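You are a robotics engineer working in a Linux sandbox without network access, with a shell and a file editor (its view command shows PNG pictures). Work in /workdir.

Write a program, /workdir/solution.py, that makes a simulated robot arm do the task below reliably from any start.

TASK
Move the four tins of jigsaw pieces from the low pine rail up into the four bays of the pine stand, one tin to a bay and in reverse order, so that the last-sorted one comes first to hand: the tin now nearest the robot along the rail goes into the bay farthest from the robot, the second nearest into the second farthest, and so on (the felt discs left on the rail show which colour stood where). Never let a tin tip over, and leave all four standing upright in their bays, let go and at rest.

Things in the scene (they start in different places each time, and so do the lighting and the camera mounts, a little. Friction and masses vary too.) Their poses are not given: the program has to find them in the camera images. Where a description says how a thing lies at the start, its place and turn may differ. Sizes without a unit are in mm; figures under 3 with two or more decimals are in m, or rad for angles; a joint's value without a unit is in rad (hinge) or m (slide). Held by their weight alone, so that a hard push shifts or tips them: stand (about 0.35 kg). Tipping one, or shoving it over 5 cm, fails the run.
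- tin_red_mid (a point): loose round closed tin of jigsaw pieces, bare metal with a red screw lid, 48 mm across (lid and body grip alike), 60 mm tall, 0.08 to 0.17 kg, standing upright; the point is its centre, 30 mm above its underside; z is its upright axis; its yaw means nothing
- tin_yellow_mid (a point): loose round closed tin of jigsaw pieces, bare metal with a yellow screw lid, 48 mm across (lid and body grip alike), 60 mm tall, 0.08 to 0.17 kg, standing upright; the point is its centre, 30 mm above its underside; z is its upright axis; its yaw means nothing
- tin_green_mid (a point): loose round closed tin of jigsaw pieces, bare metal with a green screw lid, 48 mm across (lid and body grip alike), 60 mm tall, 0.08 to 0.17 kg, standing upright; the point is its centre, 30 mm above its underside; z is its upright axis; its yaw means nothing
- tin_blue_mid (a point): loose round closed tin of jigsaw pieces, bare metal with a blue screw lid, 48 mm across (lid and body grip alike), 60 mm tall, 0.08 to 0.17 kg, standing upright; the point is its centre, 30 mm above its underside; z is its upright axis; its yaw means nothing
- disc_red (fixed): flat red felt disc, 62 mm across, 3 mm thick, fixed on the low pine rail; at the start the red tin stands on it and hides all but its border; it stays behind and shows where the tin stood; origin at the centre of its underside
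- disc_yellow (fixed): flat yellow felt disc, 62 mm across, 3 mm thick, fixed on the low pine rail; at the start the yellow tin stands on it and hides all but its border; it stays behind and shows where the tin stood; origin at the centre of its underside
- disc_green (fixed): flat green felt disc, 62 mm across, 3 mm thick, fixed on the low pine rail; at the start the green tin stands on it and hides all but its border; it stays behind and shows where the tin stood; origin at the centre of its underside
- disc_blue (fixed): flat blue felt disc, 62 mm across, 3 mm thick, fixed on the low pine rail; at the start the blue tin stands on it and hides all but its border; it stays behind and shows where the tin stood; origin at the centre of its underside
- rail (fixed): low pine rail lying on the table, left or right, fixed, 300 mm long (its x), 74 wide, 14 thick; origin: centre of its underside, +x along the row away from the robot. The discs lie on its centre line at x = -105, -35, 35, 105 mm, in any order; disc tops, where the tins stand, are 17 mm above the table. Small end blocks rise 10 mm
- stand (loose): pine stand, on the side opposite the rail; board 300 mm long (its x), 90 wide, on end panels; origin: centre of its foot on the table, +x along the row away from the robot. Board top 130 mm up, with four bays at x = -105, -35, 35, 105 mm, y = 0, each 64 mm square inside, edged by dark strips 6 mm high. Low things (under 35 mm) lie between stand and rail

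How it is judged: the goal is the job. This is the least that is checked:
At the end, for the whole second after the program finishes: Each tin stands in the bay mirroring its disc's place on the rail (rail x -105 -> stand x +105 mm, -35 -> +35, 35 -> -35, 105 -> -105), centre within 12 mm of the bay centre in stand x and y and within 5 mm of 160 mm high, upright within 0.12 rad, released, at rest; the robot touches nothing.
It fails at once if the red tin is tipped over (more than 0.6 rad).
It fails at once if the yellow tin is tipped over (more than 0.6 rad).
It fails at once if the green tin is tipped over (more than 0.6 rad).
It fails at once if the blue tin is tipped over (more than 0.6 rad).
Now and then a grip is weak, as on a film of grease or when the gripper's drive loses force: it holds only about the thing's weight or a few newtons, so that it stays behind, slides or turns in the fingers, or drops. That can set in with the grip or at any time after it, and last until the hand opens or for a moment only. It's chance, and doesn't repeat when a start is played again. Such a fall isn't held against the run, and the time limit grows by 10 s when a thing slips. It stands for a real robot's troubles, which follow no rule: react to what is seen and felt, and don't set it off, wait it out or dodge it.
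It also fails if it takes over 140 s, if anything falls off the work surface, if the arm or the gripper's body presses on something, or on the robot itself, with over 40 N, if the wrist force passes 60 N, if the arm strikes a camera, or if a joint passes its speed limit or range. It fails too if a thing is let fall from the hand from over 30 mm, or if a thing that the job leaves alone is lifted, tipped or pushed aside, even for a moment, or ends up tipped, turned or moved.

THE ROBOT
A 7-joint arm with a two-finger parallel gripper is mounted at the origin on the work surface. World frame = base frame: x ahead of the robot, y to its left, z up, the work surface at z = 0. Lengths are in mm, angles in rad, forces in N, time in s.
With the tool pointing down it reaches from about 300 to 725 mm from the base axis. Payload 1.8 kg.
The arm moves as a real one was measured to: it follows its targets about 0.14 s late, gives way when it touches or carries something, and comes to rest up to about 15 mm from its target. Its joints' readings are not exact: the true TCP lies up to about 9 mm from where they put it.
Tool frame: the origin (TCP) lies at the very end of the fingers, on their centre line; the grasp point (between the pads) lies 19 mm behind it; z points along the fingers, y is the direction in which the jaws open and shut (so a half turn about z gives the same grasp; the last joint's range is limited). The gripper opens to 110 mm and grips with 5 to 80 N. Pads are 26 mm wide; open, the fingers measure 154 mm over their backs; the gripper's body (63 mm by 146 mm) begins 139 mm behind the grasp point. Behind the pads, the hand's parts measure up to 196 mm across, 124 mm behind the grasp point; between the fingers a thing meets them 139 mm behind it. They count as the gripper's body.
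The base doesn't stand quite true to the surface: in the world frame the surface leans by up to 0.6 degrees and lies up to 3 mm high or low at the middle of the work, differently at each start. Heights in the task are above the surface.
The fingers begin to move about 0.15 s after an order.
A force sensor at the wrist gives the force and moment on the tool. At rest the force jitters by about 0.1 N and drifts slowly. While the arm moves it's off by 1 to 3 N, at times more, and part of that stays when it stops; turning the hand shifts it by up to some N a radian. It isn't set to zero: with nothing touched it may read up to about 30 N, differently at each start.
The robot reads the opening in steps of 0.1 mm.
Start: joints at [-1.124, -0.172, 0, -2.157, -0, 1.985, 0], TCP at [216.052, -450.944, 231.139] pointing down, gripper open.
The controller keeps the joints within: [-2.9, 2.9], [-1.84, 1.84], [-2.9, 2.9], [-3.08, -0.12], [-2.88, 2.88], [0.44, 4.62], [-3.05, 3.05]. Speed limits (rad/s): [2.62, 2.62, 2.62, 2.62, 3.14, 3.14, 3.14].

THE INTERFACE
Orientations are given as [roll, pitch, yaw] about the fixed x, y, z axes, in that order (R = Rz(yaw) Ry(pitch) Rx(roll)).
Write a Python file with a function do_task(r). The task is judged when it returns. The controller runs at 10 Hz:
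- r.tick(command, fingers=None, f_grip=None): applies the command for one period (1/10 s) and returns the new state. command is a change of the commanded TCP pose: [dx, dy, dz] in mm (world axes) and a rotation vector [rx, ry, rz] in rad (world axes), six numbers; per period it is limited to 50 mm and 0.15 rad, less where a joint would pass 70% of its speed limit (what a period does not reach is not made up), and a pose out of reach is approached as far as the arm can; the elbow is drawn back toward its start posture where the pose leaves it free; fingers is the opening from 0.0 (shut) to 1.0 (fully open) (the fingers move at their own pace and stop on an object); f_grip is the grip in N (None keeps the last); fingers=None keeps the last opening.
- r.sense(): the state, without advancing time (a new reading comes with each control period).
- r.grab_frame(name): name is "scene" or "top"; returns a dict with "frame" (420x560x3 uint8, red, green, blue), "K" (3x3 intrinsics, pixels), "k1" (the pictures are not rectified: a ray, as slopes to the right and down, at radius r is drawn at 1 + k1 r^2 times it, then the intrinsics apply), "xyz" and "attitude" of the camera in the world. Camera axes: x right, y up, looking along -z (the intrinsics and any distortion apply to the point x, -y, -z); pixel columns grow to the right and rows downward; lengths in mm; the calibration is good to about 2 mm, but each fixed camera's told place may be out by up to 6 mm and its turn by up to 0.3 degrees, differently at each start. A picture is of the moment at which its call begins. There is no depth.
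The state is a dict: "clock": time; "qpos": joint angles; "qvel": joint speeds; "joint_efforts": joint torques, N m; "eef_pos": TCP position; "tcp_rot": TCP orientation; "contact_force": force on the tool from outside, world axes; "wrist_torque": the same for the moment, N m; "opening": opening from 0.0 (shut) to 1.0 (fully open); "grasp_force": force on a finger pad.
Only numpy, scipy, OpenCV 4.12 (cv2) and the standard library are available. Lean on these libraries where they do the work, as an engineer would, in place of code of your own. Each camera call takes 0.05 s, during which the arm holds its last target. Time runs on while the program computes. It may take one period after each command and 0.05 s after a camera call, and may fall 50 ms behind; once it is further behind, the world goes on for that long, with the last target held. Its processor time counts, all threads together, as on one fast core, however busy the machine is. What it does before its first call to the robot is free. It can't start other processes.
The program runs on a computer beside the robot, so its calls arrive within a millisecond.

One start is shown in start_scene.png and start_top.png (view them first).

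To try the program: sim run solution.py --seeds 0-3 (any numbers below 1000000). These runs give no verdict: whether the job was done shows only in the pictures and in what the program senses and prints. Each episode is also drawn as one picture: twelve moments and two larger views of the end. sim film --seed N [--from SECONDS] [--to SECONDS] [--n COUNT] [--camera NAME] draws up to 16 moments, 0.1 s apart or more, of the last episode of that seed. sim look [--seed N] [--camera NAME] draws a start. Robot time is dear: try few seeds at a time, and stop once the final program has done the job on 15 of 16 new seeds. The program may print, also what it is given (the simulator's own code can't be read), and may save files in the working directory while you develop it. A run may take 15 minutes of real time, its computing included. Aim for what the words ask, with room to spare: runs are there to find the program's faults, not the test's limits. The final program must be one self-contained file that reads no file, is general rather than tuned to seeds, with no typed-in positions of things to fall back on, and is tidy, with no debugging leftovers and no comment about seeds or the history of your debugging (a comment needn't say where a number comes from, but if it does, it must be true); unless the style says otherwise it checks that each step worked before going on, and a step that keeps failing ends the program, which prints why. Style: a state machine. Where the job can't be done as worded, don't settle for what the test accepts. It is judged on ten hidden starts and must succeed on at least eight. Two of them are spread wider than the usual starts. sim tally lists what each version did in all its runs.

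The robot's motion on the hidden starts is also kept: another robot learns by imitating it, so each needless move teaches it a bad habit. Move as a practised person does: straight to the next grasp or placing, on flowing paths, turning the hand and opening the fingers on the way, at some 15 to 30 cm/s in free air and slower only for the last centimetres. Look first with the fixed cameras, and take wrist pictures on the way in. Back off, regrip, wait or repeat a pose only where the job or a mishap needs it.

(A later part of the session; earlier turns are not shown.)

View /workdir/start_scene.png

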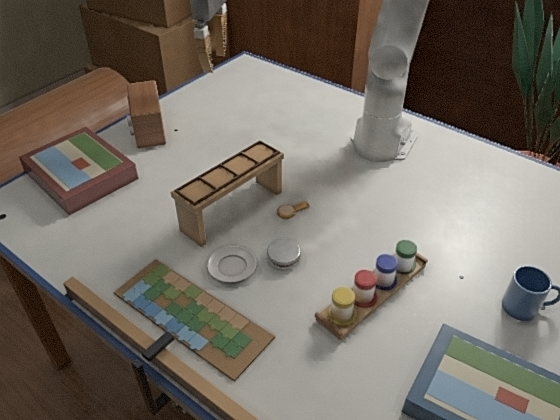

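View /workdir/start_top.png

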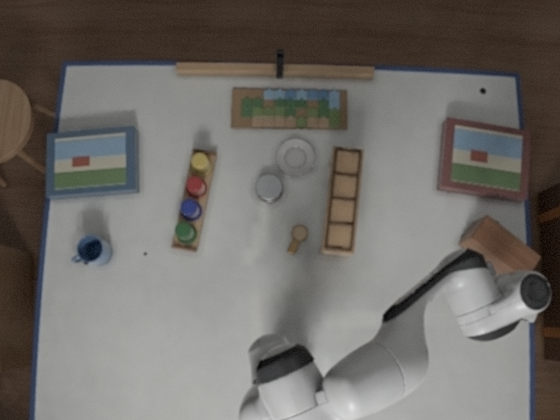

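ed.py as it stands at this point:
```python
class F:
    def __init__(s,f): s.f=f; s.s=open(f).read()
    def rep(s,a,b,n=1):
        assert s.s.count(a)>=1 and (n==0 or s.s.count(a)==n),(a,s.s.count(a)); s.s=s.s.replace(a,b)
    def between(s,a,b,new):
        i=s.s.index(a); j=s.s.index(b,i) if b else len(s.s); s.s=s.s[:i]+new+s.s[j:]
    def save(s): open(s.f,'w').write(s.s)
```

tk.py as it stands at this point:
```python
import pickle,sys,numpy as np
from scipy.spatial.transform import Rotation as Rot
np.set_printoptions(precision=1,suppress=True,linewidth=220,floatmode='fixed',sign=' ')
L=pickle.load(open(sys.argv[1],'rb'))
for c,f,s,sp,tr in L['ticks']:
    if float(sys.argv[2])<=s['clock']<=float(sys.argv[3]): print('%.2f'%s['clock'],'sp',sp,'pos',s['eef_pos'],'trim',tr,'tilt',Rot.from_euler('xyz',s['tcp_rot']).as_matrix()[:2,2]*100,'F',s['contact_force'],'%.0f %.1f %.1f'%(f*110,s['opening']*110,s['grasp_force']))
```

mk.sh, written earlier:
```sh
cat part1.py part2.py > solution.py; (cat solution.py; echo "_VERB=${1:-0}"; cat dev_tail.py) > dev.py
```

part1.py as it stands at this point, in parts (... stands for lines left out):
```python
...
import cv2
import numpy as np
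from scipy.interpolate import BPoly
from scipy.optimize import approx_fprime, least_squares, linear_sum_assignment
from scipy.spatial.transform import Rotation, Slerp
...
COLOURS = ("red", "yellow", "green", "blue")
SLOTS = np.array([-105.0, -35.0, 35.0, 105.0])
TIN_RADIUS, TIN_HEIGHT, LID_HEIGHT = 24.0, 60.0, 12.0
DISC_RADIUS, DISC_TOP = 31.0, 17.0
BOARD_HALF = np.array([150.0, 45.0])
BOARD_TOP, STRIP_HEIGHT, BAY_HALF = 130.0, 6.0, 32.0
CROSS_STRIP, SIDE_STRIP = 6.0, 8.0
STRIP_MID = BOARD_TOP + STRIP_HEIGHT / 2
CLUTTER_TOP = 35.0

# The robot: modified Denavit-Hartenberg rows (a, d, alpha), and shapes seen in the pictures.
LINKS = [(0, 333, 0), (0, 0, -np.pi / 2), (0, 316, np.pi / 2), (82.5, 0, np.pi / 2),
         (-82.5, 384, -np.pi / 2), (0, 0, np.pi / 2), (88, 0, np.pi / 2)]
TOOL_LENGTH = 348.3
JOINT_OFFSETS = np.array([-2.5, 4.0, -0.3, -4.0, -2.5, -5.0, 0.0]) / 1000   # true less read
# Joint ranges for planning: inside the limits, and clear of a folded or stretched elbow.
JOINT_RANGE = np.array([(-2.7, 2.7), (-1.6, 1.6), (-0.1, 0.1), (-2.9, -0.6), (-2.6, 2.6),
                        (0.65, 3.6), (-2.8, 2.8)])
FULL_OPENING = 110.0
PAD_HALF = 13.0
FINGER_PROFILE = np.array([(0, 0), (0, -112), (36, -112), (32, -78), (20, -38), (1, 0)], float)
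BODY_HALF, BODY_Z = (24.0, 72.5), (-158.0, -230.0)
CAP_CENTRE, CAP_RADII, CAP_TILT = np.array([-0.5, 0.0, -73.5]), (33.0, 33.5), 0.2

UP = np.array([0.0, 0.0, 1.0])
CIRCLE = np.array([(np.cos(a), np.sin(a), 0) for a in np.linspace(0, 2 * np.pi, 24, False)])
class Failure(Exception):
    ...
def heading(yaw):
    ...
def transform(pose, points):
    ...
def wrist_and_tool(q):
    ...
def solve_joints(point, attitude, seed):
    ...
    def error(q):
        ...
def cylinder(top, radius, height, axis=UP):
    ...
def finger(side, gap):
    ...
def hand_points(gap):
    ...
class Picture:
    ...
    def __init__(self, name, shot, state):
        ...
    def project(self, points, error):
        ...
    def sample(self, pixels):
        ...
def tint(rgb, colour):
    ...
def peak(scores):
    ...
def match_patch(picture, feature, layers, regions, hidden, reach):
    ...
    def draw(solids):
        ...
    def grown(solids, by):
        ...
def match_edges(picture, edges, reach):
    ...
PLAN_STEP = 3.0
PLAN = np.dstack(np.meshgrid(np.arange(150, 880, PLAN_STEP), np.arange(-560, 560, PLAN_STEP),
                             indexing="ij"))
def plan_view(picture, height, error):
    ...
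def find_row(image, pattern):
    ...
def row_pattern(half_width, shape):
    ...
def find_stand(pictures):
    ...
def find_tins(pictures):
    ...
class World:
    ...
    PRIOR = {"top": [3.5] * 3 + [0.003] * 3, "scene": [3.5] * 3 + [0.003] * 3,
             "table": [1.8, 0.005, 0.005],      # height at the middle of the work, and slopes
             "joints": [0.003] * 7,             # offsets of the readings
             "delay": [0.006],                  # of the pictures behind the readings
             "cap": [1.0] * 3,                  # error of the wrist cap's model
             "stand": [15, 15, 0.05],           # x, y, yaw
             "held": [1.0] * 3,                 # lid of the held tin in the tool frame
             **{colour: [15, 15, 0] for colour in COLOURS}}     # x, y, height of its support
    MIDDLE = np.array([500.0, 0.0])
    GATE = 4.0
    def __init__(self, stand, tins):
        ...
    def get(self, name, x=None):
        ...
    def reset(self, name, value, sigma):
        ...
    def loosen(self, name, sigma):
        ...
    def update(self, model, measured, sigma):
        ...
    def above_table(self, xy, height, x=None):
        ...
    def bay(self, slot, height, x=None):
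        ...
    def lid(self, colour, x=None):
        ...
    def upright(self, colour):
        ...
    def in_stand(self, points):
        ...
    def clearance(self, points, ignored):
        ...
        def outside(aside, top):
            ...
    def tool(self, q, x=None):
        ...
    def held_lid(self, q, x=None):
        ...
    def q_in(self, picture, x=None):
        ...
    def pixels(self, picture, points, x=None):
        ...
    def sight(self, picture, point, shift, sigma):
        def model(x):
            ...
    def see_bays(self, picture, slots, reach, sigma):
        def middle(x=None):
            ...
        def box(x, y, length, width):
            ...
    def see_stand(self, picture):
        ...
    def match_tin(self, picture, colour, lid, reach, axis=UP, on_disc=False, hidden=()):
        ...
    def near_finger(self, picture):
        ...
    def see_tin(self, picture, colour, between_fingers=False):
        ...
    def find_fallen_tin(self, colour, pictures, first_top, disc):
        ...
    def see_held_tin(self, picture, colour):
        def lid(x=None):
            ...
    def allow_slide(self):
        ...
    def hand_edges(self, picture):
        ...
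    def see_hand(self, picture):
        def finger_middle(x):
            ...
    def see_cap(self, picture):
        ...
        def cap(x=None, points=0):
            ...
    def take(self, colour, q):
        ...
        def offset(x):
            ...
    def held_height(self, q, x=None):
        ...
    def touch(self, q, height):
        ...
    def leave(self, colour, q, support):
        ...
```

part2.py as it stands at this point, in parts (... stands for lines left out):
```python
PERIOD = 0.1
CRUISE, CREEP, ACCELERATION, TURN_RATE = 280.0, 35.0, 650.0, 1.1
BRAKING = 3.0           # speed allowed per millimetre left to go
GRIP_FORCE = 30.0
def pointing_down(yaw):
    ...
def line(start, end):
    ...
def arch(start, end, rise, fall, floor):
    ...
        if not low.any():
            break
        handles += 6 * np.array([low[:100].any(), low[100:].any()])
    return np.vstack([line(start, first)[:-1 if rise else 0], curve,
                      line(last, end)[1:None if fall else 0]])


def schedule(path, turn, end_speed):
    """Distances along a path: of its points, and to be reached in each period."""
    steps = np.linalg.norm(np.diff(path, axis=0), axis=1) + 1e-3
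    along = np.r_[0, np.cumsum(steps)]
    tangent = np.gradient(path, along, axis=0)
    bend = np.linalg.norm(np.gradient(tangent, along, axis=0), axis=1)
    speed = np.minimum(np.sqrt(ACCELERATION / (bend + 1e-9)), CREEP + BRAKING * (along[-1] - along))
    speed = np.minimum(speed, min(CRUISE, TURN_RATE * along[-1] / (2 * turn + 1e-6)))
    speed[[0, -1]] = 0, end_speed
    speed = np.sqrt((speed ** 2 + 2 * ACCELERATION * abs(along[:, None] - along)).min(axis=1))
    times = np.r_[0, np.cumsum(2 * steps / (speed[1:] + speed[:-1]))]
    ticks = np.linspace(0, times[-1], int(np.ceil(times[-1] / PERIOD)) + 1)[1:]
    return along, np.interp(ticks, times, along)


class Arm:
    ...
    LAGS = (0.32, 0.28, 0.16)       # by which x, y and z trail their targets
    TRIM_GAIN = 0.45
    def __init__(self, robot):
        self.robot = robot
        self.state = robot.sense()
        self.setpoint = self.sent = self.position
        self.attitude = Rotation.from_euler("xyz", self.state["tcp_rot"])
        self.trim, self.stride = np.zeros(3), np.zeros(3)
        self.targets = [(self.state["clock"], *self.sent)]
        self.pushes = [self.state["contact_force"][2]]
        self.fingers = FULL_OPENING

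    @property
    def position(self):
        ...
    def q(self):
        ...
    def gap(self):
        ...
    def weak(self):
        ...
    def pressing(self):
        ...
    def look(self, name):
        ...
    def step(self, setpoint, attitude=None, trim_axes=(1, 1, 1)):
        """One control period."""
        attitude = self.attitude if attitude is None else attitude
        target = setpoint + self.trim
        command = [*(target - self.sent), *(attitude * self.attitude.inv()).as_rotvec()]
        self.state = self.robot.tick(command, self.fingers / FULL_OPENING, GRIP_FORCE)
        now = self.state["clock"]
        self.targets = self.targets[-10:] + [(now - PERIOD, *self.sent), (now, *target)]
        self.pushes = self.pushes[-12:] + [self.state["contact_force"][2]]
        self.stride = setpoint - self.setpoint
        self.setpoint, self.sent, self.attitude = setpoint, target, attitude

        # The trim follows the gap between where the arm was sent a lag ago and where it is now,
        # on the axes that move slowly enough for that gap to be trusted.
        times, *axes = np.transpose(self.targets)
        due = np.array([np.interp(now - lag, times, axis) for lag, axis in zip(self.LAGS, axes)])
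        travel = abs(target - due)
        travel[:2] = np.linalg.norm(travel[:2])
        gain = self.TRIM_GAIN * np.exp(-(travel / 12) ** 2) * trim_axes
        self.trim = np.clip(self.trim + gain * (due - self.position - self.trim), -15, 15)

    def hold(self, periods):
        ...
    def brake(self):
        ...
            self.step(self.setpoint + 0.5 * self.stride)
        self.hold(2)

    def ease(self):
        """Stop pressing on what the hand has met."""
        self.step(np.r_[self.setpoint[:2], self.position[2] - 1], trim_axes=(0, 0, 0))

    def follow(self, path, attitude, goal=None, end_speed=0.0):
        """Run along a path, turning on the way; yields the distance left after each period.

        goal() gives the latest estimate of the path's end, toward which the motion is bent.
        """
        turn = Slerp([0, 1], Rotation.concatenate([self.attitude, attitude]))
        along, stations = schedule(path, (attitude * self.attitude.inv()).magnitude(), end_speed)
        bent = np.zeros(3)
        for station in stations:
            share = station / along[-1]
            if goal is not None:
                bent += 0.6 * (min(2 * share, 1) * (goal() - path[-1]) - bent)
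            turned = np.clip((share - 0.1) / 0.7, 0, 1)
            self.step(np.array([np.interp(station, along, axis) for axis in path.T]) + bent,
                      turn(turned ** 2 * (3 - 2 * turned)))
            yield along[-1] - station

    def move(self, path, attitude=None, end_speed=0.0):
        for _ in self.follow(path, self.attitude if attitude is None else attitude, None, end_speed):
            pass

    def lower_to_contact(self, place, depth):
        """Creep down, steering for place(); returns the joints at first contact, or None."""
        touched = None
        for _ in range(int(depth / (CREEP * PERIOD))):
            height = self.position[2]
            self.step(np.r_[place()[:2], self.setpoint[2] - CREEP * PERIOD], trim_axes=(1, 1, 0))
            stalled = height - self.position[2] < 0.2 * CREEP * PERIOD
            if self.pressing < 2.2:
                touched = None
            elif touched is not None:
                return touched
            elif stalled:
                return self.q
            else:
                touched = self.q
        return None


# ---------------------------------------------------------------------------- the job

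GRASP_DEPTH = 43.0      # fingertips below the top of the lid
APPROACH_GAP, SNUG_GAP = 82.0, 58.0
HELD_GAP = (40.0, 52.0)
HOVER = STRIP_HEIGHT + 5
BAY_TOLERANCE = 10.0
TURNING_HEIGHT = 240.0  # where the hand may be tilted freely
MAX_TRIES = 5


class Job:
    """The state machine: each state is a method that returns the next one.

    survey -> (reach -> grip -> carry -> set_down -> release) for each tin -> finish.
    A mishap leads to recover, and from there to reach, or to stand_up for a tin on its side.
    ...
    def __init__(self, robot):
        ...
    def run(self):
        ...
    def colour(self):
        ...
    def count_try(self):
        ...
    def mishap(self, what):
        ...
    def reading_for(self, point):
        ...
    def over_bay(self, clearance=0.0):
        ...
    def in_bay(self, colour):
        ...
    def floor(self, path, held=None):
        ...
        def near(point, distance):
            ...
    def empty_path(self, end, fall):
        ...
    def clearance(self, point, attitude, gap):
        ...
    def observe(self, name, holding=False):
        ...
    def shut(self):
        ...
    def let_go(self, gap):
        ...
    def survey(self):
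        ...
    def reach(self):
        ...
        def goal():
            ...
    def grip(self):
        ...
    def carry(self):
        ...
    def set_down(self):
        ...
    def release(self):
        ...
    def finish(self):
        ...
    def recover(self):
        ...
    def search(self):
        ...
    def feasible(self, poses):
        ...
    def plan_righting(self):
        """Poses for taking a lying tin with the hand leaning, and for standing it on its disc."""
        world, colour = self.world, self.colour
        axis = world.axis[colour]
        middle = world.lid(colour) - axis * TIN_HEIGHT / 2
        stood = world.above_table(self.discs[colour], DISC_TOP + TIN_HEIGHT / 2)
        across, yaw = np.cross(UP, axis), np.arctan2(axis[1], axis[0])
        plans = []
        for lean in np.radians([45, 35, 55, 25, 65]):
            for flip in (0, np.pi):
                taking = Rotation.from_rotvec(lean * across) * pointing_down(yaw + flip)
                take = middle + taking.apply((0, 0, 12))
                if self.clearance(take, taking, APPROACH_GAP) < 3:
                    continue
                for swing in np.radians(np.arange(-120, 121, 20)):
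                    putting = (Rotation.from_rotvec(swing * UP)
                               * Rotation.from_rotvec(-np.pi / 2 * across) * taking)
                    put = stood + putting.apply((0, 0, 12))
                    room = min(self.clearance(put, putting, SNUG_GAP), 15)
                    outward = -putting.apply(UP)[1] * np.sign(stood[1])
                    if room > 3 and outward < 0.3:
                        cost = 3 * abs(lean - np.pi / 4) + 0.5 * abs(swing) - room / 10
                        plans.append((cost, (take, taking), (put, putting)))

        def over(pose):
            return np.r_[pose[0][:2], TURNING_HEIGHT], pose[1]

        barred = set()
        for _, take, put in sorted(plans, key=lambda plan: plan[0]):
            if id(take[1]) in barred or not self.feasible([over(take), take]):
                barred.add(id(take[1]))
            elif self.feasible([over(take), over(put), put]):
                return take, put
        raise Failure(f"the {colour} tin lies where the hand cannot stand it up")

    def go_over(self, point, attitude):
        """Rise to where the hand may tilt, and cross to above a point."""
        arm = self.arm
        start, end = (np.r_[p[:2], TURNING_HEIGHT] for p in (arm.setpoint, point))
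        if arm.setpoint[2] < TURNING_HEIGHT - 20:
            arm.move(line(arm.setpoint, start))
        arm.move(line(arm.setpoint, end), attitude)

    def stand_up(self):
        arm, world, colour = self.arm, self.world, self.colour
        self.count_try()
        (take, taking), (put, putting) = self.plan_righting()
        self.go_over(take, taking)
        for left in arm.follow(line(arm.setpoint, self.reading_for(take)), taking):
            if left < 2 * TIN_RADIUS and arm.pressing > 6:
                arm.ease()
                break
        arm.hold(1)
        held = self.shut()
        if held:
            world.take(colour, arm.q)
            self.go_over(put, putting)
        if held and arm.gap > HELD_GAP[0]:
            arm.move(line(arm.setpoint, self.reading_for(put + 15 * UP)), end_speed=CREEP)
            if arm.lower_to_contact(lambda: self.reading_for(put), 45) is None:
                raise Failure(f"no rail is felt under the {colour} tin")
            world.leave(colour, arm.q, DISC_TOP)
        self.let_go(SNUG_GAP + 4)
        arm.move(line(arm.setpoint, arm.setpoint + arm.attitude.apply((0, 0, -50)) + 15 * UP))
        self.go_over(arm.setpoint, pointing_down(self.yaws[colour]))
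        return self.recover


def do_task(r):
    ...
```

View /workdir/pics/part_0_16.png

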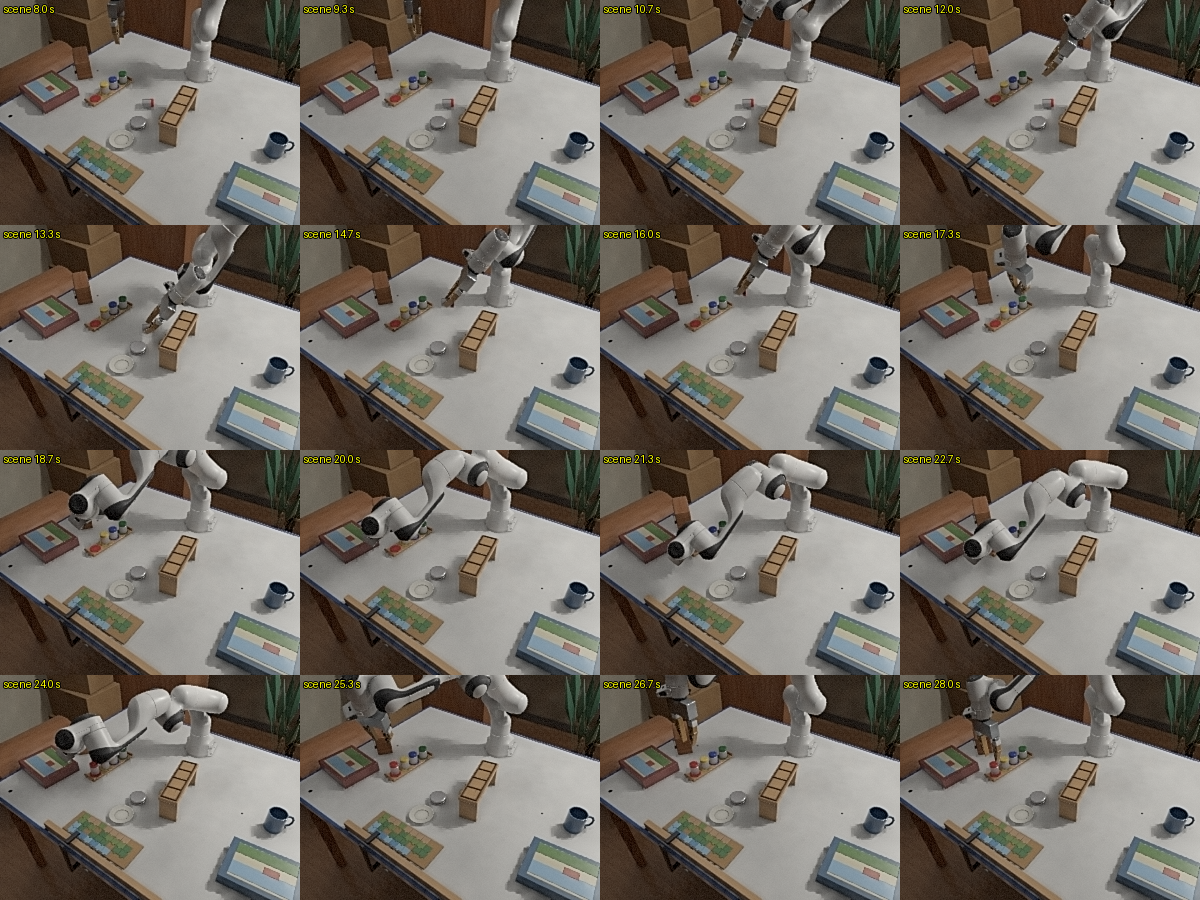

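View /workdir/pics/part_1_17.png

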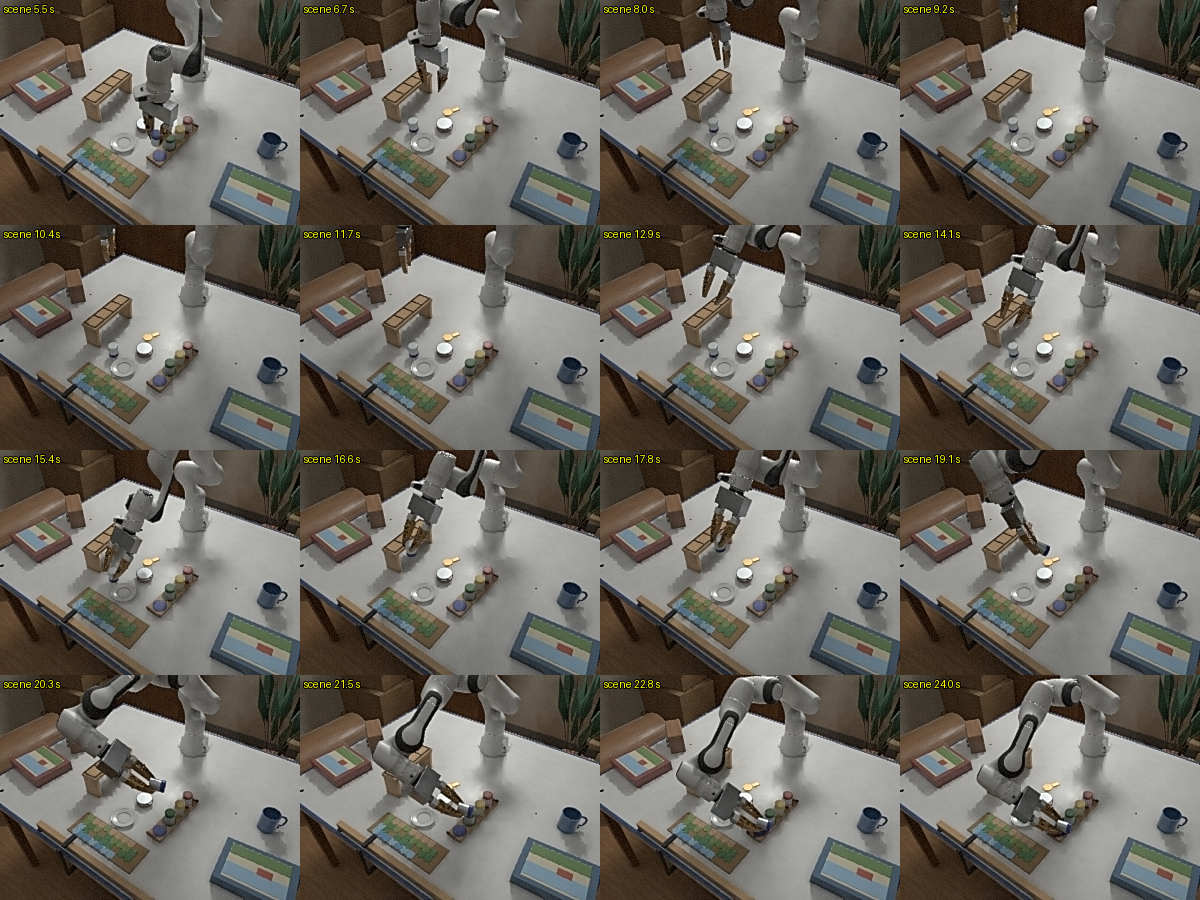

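```bash
cd /workdir; python3 - <<'E'
import pickle,numpy as np
np.set_printoptions(precision=2,suppress=True,linewidth=200)
L=pickle.load(open('data/r_1799214308661413210.pkl','rb'))
for c,f,s,sp,tr in L['ticks'][::2]:
    if 12.5<s['clock']<21: print('%.1f'%s['clock'],s['qpos'],s['qvel'])
E
```

```text
12.6 [-0.42 -0.49 -0.03 -2.68  0.2   2.7  -0.3 ] [ 0.54  0.   -0.03 -0.22  0.22  0.64 -0.39]
12.8 [-0.33 -0.47 -0.02 -2.69  0.22  2.8  -0.33] [0.29 0.18 0.19 0.02 0.02 0.37 0.01]
13.0 [-0.31 -0.41  0.05 -2.66  0.22  2.85 -0.27] [ 0.    0.4   0.48  0.3  -0.05  0.15  0.48]
13.2 [-0.31 -0.33  0.13 -2.59  0.18  2.87 -0.16] [-0.    0.38  0.29  0.32 -0.26  0.06  0.5 ]
13.4 [-0.31 -0.27  0.17 -2.54  0.13  2.88 -0.09] [-0.05  0.21  0.13  0.2  -0.21 -0.    0.28]
13.6 [-0.32 -0.24  0.19 -2.51  0.1   2.88 -0.04] [-0.    0.09  0.03  0.11 -0.13  0.    0.15]
13.8 [-0.32 -0.23  0.19 -2.5   0.08  2.88 -0.03] [-0.    0.05 -0.    0.   -0.04  0.04  0.02]
14.0 [-0.32 -0.2   0.19 -2.5   0.06  2.92 -0.01] [-0.02  0.3  -0.   -0.06 -0.21  0.39  0.16]
14.2 [-0.33 -0.11  0.19 -2.53 -0.04  3.03  0.06] [-0.2   0.58  0.03 -0.16 -1.12  0.72  0.87]
14.4 [-0.35  0.01  0.15 -2.54 -0.39  3.16  0.35] [ 0.17  0.5  -0.58  0.04 -2.17  0.49  1.83]
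14.6 [-0.21  0.09 -0.07 -2.5  -0.82  3.23  0.73] [ 1.22  0.38 -1.56  0.28 -1.85  0.33  1.77]
14.8 [ 0.08  0.18 -0.41 -2.45 -1.05  3.31  0.99] [ 1.5   0.49 -1.57  0.17 -0.25  0.42  0.53]
15.0 [ 0.31  0.27 -0.63 -2.43 -1.02  3.39  1.01] [ 0.67  0.42 -0.57  0.03  0.48  0.31 -0.1 ]
15.2 [ 0.37  0.34 -0.67 -2.43 -0.91  3.43  0.94] [ 0.07  0.24 -0.01  0.    0.53  0.18 -0.41]
15.4 [ 0.38  0.37 -0.67 -2.43 -0.82  3.45  0.87] [-0.    0.05  0.05 -0.01  0.38  0.01 -0.34]
15.6 [ 0.37  0.37 -0.64 -2.44 -0.75  3.45  0.8 ] [-0.1  -0.    0.17 -0.01  0.35  0.   -0.32]
15.8 [ 0.34  0.37 -0.61 -2.44 -0.69  3.45  0.74] [-0.08 -0.03  0.13 -0.06  0.31 -0.   -0.32]
16.0 [ 0.33  0.33 -0.59 -2.46 -0.64  3.42  0.68] [-0.17 -0.39  0.24 -0.12  0.1  -0.38 -0.23]
16.2 [ 0.19  0.21 -0.42 -2.48 -0.55  3.3   0.57] [-1.19 -0.81  1.43 -0.09  1.19 -0.76 -1.18]
16.4 [ 0.01  0.04 -0.19 -2.5  -0.3   3.14  0.32] [-0.38 -0.87  0.54 -0.03  0.8  -0.81 -0.85]
16.6 [-0.01 -0.12 -0.15 -2.5  -0.22  2.99  0.24] [-0.   -0.61  0.09  0.    0.16 -0.59 -0.16]
16.8 [-0.01 -0.2  -0.14 -2.5  -0.19  2.91  0.21] [ 0.   -0.25  0.02  0.    0.1  -0.25 -0.11]
17.0 [-0.01 -0.23 -0.13 -2.49 -0.18  2.88  0.19] [-0.01 -0.04  0.01  0.07  0.07 -0.13 -0.07]
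17.2 [-0.01 -0.23 -0.13 -2.47 -0.17  2.86  0.18] [-0.04 -0.    0.05  0.07  0.01 -0.06  0.  ]
17.4 [-0.02 -0.23 -0.1  -2.47 -0.17  2.85  0.18] [-0.07 -0.    0.18  0.   -0.   -0.02  0.03]
17.6 [-0.04 -0.23 -0.06 -2.47 -0.17  2.85  0.21] [-0.04 -0.    0.22  0.    0.   -0.05  0.2 ]
17.8 [-0.04 -0.23 -0.02 -2.46 -0.17  2.81  0.26] [-0.    0.    0.15  0.16 -0.   -0.4   0.27]
18.0 [-0.04 -0.23  0.   -2.4  -0.13  2.69  0.3 ] [ 0.    0.01  0.1   0.38  0.35 -0.77  0.12]
18.2 [-0.03 -0.21  0.01 -2.3  -0.05  2.51  0.32] [ 0.05  0.23  0.    0.65  0.46 -0.96  0.16]
18.4 [-0.03 -0.13  0.01 -2.15  0.05  2.31  0.37] [ 0.    0.49 -0.02  0.86  0.51 -1.04  0.26]
18.6 [-0.03 -0.02 -0.   -1.96  0.15  2.1   0.42] [-0.    0.66 -0.12  0.99  0.53 -1.06  0.33]
18.8 [-0.04  0.12 -0.03 -1.76  0.26  1.89  0.5 ] [-0.13  0.75 -0.07  1.01  0.55 -1.02  0.42]
19.0 [-0.08  0.28 -0.03 -1.56  0.37  1.7   0.59] [-0.22  0.75 -0.    0.93  0.55 -0.89  0.5 ]
19.2 [-0.13  0.42 -0.03 -1.39  0.48  1.54  0.7 ] [-0.25  0.68  0.07  0.75  0.51 -0.67  0.55]
19.4 [-0.18  0.54  0.   -1.27  0.57  1.43  0.81] [-0.25  0.52  0.18  0.48  0.42 -0.4   0.54]
19.6 [-0.22  0.63  0.04 -1.2   0.65  1.38  0.91] [-0.19  0.31  0.2   0.2   0.3  -0.16  0.42]
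19.8 [-0.25  0.67  0.08 -1.18  0.69  1.36  0.98] [-0.1   0.12  0.19  0.    0.15  0.    0.26]
20.0 [-0.26  0.68  0.11 -1.18  0.7   1.37  1.02] [-0.    0.01  0.16 -0.    0.    0.03  0.15]
20.2 [-0.26  0.68  0.15 -1.19  0.7   1.38  1.04] [-0.   -0.    0.17 -0.01  0.    0.12  0.11]
20.4 [-0.26  0.68  0.18 -1.19  0.7   1.41  1.06] [-0.    0.    0.16 -0.07  0.    0.14  0.08]
20.6 [-0.26  0.68  0.21 -1.21  0.7   1.43  1.07] [ 0.01 -0.    0.11 -0.06 -0.    0.1   0.05]
20.8 [-0.26  0.68  0.23 -1.22  0.7   1.45  1.08] [-0.   -0.01  0.06 -0.05 -0.    0.07  0.01]
21.0 [-0.26  0.68  0.23 -1.24  0.7   1.47  1.08] [ 0.    0.    0.02 -0.19 -0.    0.19  0.  ]
```

```bash
cd /workdir; python3 - <<'E'
from ed import F
f=F('part1.py')
f.rep("(0.65, 3.6)","(0.65, 2.98)")
f.rep("inside the limits, and clear of a folded or stretched elbow.","inside the limits, and clear of singular elbow and wrist poses.")
f.save()
f=F('part2.py')
f.rep("def schedule(path, turn, end_speed):","def schedule(path, turn, top_speed, end_speed):")
f.rep("min(CRUISE, TURN_RATE","min(top_speed, TURN_RATE")
f.rep("goal=None, end_speed=0.0):","goal=None, top_speed=CRUISE, end_speed=0.0):")
f.rep("        along, stations = schedule(path, (attitude * self.attitude.inv()).magnitude(), end_speed)\n","        angle = (attitude * self.attitude.inv()).magnitude()\n        along, stations = schedule(path, angle, top_speed, end_speed)\n")
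f.between("    def move(","    def lower_to",'''    def move(self, path, attitude=None, **speeds):
        for _ in self.follow(path, self.attitude if attitude is None else attitude, **speeds):
            pass

    def settle(self):
        """Wait for the trim to bring the hand to its set-point, unless it meets something."""
        for _ in range(10):
            if np.linalg.norm(self.position - self.setpoint) < 4 or self.pressing > 4:
                break
            self.step(self.setpoint)

''')
f.between("        command = [*(target","        now = self.state",'''        turn = (attitude * self.attitude.inv()).as_rotvec()
        self.steady = self.steady + 1 if np.linalg.norm(turn) < 1e-3 else 0
        missing = (attitude * Rotation.from_euler("xyz", self.state["tcp_rot"]).inv()).as_rotvec()
        if self.steady > 3 and np.linalg.norm(missing) > 0.06:      # cut short by a speed limit
            turn += 0.2 * missing
        self.state = self.robot.tick([*(target - self.sent), *turn], self.fingers / FULL_OPENING,
                                     GRIP_FORCE)
''')
f.rep("        self.fingers = FULL_OPENING\n","        self.fingers = FULL_OPENING\n        self.steady = 0     # periods since the hand was last told to turn\n")
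f.rep("-15, 15)","-30, 30)")
f.rep("[45, 35, 55, 25, 65]","[15, 25, 35, 45, 55, 65]")
f.rep("TURNING_HEIGHT = 240.0  # where the hand may be tilted freely\n","TURNING_HEIGHT = 240.0  # where the hand may be tilted freely\nTILTED_SPEED = 160.0\n")
f.rep("            arm.move(line(arm.setpoint, start))\n","            arm.move(line(arm.setpoint, start), top_speed=TILTED_SPEED)\n")
f.rep('''self.reading_for(take)), taking):
            if left < 2 * TIN_RADIUS and arm.pressing > 6:
                arm.ease()
                break
        arm.hold(1)
''','''self.reading_for(take)), taking,
                               lambda: self.reading_for(take), TILTED_SPEED):
            if left < 2 * TIN_RADIUS and arm.pressing > 6:
                arm.ease()
                break
        arm.settle()
''')
f.rep("self.reading_for(put + 15 * UP)), end_speed=CREEP)","self.reading_for(put + 15 * UP)),\n                     top_speed=TILTED_SPEED, end_speed=CREEP)")
f.rep("self.reading_for(put), 45)","self.reading_for(put), 55)")
f.save()
E
sh mk.sh
(cat dev.py droptail.py; echo '_COND=lambda j,a: a.gap<50 and abs(a.position[1]-j.discs[j.colour][1])>70') > drop.py
(cat dev.py droptail.py; echo '_COND=lambda j,a: a.gap<50 and len(j.waiting)==3 and 3<a.stride[2]<12 and a.position[2]<45') > drop2.py
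(cat dev.py droptail.py; echo '_COND=lambda j,a: a.gap<50 and len(j.waiting)==2 and abs(j.world.in_stand(a.position)[1])<45') > drop3.py
(cat dev.py droptail.py; echo '_COND=lambda j,a: a.gap<50 and len(j.waiting)==2 and abs(a.position[1]-j.discs[j.colour][1])>8 and a.position[2]>70') > drop4.py
sim run drop.py --seeds 17; sim run drop2.py --seeds 18; sim run drop3.py --seeds 19;sim run drop4.py --seeds 20
```

```text
seed 17: ran (11.23 s, 0.18 s of it while the program computed)
  peaks (forces smoothed over 0.04 s; joint_speed as a share of its limit): {'wrist_N': 2.42, 'joint_speed': 0.25}
  printed:
    The blue tin has slipped from the fingers.
    Stopped: the blue tin is nowhere to be seen
    data/r_1799214392835202866.pkl
      0.00 SURVEY [] 
      4.63 CARRY ['blue'] held [ -0.7   0.  -43.6] gap 45.5 F 29.9
      5.78 TEST DROP [606.6 114.8 141.5]
      6.28 RECOVER ['blue'] 
      6.78     see_tin scene ['blue'] False [0. 0.] 0.00 
      9.73 SEARCH ['blue'] 
      9.73     see_tin scene ['blue'] False [0. 0.] 0.00 
      9.73 FINAL ('blue', '[270.2 402.8]') ('green', '[130.3 412.7]') ('yellow', '[ -8.8 423.4]') ('red', '[-148.8  430.1]')
seed 17 drawn, picture: /workdir/pics/film_27_17.png
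1 run
seed 18: ran (34.15 s, 0.2 s of it while the program computed)
  peaks (forces smoothed over 0.04 s; joint_speed as a share of its limit): {'wrist_N': 5.96, 'joint_speed': 0.33}
  printed:
    All four tins stand in their bays.
    data/r_1799214423915964316.pkl
      0.00 SURVEY [] 
      3.85 CARRY ['green'] held [  0.7   0.  -42.5] gap 45.5 F 30.0
      4.25     see_hand scene [] False [0.3 1.8] 0.53 
      7.90 TOUCH 128.1 130.0 True
      7.90 RELEASE ['green'] off [ 1.5  1.7 -0.3]
     11.90 CARRY ['blue'] held [  1.7   0.  -43. ] gap 45.5 F 29.9
     12.00 TEST DROP [ 605.4 -176.2   40.9]
     15.75 TOUCH 131.7 130.0 True
     15.75 RELEASE ['blue'] off [-0.6 -0.7  0.1]
     19.45 CARRY ['red'] held [ -0.6   0.  -42.5] gap 45.5 F 29.9
     23.10 TOUCH 130.6 130.0 True
     23.10 RELEASE ['red'] off [ 1.7 -0.8  0.2]
     26.90 CARRY ['yellow'] held [  0.4   0.  -41.8] gap 45.5 F 29.9
     30.75 TOUCH 130.7 130.0 True
     30.75 RELEASE ['yellow'] off [ 2.2 -1.   0.2]
     31.05 FINISH [] 
     32.70 FINAL ('green', '[1.4 1.4]') ('blue', '[-2.3 -0.4]') ('red', '[ 1.1 -0.6]') ('yellow', '[ 2.7 -1.7]')
seed 18 drawn, picture: /workdir/pics/film_28_18.png
1 run
seed 19: ran (29.56 s, 1.01 s of it while the program computed)
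  peaks (forces smoothed over 0.04 s; joint_speed as a share of its limit): {'wrist_N': 5.85, 'joint_speed': 0.35}
  printed:
    The yellow tin has slipped from the fingers.
    Stopped: the green tin lies where the hand cannot stand it up
    data/r_1799214451814352571.pkl
      0.00 SURVEY [] 
      3.93 CARRY ['green'] held [  0.3   0.  -42.3] gap 45.5 F 30.0
      7.98 TOUCH 128.7 130.0 True
      7.98 RELEASE ['green'] off [ 2.4  0.5 -0.1]
     11.98 CARRY ['red'] held [  1.4   0.  -41.9] gap 45.5 F 29.9
     15.73 TOUCH 130.8 130.0 True
     15.73 RELEASE ['red'] off [ 1.8 -0.8  0.3]
     19.63 CARRY ['yellow'] held [  0.4   0.  -42.1] gap 45.6 F 29.8
     22.03 TEST DROP [596.  284.2 222. ]
     22.53     see_held_tin scene ['yellow'] False [0. 0.] 0.00 [  0.   0. -14.]
     22.68 RECOVER ['yellow'] 
     23.18     see_tin scene ['yellow'] False [0. 0.] 0.00 
     27.23 SEARCH ['yellow'] 
     27.23     see_stand top [] False [ 5.2 -3.6] 0.26 
     27.23     see_stand scene [] False [0. 0.] 0.00 
     27.23     see_tin scene ['red'] False [0. 0.] 0.00 
     27.23     see_tin scene ['yellow'] False [0. 0.] 0.00 
     27.23     see_tin scene ['green'] False [0. 0.] 0.00 
     27.23 STAND_UP ['green'] [479.5  -6.3   1.8][ -0. -10.   0.]
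     27.23 FINAL ('green', '[   2.3 -320.2]') ('red', '[ -18.7 -288. ]') ('yellow', '[ -22.8 -312. ]') ('blue', '[-225.4 -421.2]')
seed 19 drawn, picture: /workdir/pics/film_29_19.png
1 run
seed 20: ran (61.28 s, 0.88 s of it while the program computed)
  peaks (forces smoothed over 0.04 s; joint_speed as a share of its limit): {'wrist_N': 6.24, 'joint_speed': 0.68}
  printed:
    The red tin has slipped from the fingers.
    All four tins stand in their bays.
    data/r_1799214503243015155.pkl
      0.00 SURVEY [] 
      3.64 CARRY ['blue'] held [  1.4   0.  -41.8] gap 45.5 F 30.0
      7.59 TOUCH 128.5 130.0 True
      7.59 RELEASE ['blue'] off [ 2.1  1.7 -0.4]
     11.59 CARRY ['yellow'] held [  0.1   0.  -43.1] gap 45.5 F 30.0
     11.69 WEAK True [30.0, 30.0, 14.0] [ 552.2 -347.    40.3]
     11.89 WEAK False [14.0, 13.7, 30.0] [ 556.6 -349.5   51. ]
     15.54 TOUCH 129.8 130.0 True
     15.54 RELEASE ['yellow'] off [ 1.5  0.8 -0.1]
     19.44 CARRY ['red'] held [  0.2   0.  -43.5] gap 45.0 F 30.0
     20.19 TEST DROP [ 491.4 -344.8   92. ]
     20.69 RECOVER ['red'] 
     21.19     see_tin scene ['red'] False [-3.8 -4.5] 0.00 
     24.14 SEARCH ['red'] 
     24.14     see_stand top [] False [-0.1 -0.1] 0.49 
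     24.14     see_tin scene ['red'] False [0. 0.] 0.00 
     24.14 STAND_UP ['red'] [ 537.9 -188.2    0.4][ 0. 10.  0.]
     42.93 RECOVER ['red'] 
     45.33 CARRY ['red'] held [ -2.8   0.  -40.3] gap 44.9 F 30.0
     49.28 TOUCH 130.8 130.0 True
     49.28 RELEASE ['red'] off [ 1.2 -0.7  0.2]
     53.38 CARRY ['green'] held [ -0.    0.  -43.2] gap 45.0 F 30.0
     53.38 WEAK True [0.0, 30.0, 18.7] [ 413.1 -349.4   38.2]
     57.83 TOUCH 129.2 130.0 True
     57.83 RELEASE ['green'] off [ 1.5 -1.1 -0. ]
     57.83 WEAK False [14.7, 14.7, 14.7] [612.7 143.9 149.4]
     58.18 FINISH [] 
     59.83 FINAL ('blue', '[1.9 2.2]') ('yellow', '[-0.7  1.4]') ('red', '[ 0.5 -0.1]') ('green', '[ 0.6 -1.8]')
seed 20 drawn, picture: /workdir/pics/film_30_20.png
1 run
```

```bash
cd /workdir; cat > last.py <<'E'
import pickle,sys,cv2,numpy as np
rows=[]
for f in sys.argv[1:]:
    L=pickle.load(open(f,'rb'));rows.append(np.hstack([cv2.resize(d['frame'][60:360,100:480],None,fx=2.2,fy=2.2,interpolation=cv2.INTER_CUBIC) for n,d,s in L['shots'][-2:]]))
cv2.imwrite('pics/o.png',np.vstack(rows)[:,:,::-1])
E
python3 last.py data/r_1799214392835202866.pkl data/r_1799214451814352571.pkl; sim film --seed 19 --from 21.8 --to 24.8 --n 12;  python3 tk.py data/r_1799214451814352571.pkl 21.8 24.4
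```

View /workdir/pics/o.png

View /workdir/pics/part_2_19.png

```text
picture: /workdir/pics/part_2_19.png
21.88 sp [ 603.8  261.7  225.7] pos [ 590.3  250.4  223.3] trim [-1.6 -1.5  2.5] tilt [-0.0  1.6] F [-2.3 -5.7  4.7] 0 45.6 29.9
22.03 sp [ 608.0  286.6  224.2] pos [ 596.0  284.2  222.0] trim [-1.6 -1.5  3.1] tilt [-0.1  1.6] F [-3.0 -3.6  5.9] 0 45.6 29.9
22.13 sp [ 611.0  305.1  219.5] pos [ 599.4  299.8  218.4] trim [-1.6 -1.5  3.8] tilt [-0.3  1.6] F [-2.0 -4.5  3.3] 61 45.6 29.9
22.28 sp [ 612.7  315.9  212.1] pos [ 603.7  315.4  210.2] trim [-1.6 -1.5  4.5] tilt [-0.5  1.7] F [-1.9 -3.0  4.6] 61 58.0 0.0
22.43 sp [ 612.9  320.3  202.7] pos [ 605.2  320.8  203.8] trim [-1.5 -1.8  4.9] tilt [-1.0  1.7] F [-2.7 -4.9  6.2] 0 60.4 1.0
22.53 sp [ 613.0  320.5  207.7] pos [ 607.4  321.1  205.3] trim [ 1.3 -3.6  4.7] tilt [-0.7  1.7] F [-2.2 -4.3  5.4] 0 51.4 0.1
22.68 sp [ 613.0  320.6  205.0] pos [ 610.6  317.7  206.9] trim [ 2.4 -3.6  4.4] tilt [-0.3  1.6] F [-1.8 -4.9  6.0] 0 5.4 0.0
22.78 sp [ 613.0  320.6  200.8] pos [ 611.3  315.7  205.2] trim [ 1.8 -1.8  3.9] tilt [-0.4  1.3] F [-1.7 -4.2  5.3] 82 0.7 0.0
22.88 sp [ 613.0  320.7  198.6] pos [ 610.8  315.2  202.1] trim [ 1.5 -0.3  3.4] tilt [-0.7  0.9] F [-2.1 -5.0  5.8] 82 9.5 0.0
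22.98 sp [ 613.0  320.7  197.5] pos [ 609.7  316.1  198.9] trim [ 2.3  0.6  2.8] tilt [-1.1  0.6] F [-2.0 -4.4  5.5] 82 45.7 0.0
23.08 sp [ 613.0  320.7  197.0] pos [ 609.2  317.2  196.8] trim [ 3.6  0.8  2.9] tilt [-1.2  0.3] F [-2.1 -5.0  5.3] 82 76.3 0.0
23.18 sp [ 613.0  320.7  197.0] pos [ 609.8  317.9  196.1] trim [ 3.6  0.8  2.9] tilt [-1.1  0.2] F [-2.0 -4.6  5.3] 82 81.3 0.0
23.33 sp [ 613.0  320.7  197.0] pos [ 611.1  317.4  196.2] trim [ 3.6  0.8  2.9] tilt [-0.9 -0.0] F [-2.3 -4.3  5.6] 82 82.0 0.0
23.43 sp [ 611.4  317.5  197.0] pos [ 612.0  315.9  196.1] trim [ 4.0  2.2  3.3] tilt [-0.8 -0.2] F [-1.8 -4.4  5.4] 82 82.0 0.0
23.53 sp [ 607.1  309.1  197.0] pos [ 613.6  312.5  195.8] trim [ 4.1  2.8  3.5] tilt [-0.7 -0.4] F [-2.5 -4.4  4.8] 82 82.0 0.0
23.63 sp [ 599.7  294.8  197.1] pos [ 614.5  305.0  194.4] trim [ 4.1  2.8  3.8] tilt [-0.3 -0.8] F [-1.8 -4.9  4.4] 82 82.0 0.0
23.73 sp [ 589.4  274.7  197.4] pos [ 611.5  291.0  193.1] trim [ 4.1  2.8  4.8] tilt [-0.0 -1.4] F [-1.2 -2.4  7.8] 82 82.0 1.8
23.83 sp [ 576.7  250.2  197.9] pos [ 605.2  275.8  196.2] trim [ 4.1  2.8  6.1] tilt [ 0.3 -0.6] F [-2.0 -2.9  6.8] 82 82.0 1.0
23.93 sp [ 564.0  225.3  198.6] pos [ 594.8  251.1  201.2] trim [ 4.1  2.8  5.9] tilt [ 0.3 -0.9] F [-0.6 -4.1  6.9] 82 82.0 0.5
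24.03 sp [ 551.2  200.5  199.5] pos [ 582.3  220.4  204.6] trim [ 4.1  2.8  4.3] tilt [ 0.1 -1.6] F [-1.5 -2.9  5.1] 82 82.0 0.0
24.13 sp [ 538.4  175.7  200.5] pos [ 567.9  189.3  205.0] trim [ 4.1  2.8  2.6] tilt [-0.4 -2.2] F [ 0.1 -5.3  4.9] 82 82.0 0.0
24.23 sp [ 525.7  150.9  201.6] pos [ 553.0  160.6  203.7] trim [ 4.1  2.8  1.5] tilt [-0.9 -2.4] F [-1.7 -5.3  4.1] 82 82.0 0.0
24.33 sp [ 512.9  126.1  202.8] pos [ 538.0  134.2  202.2] trim [ 4.1  2.8  1.2] tilt [-1.4 -2.5] F [-2.0 -4.3  1.5] 82 82.0 0.0
```

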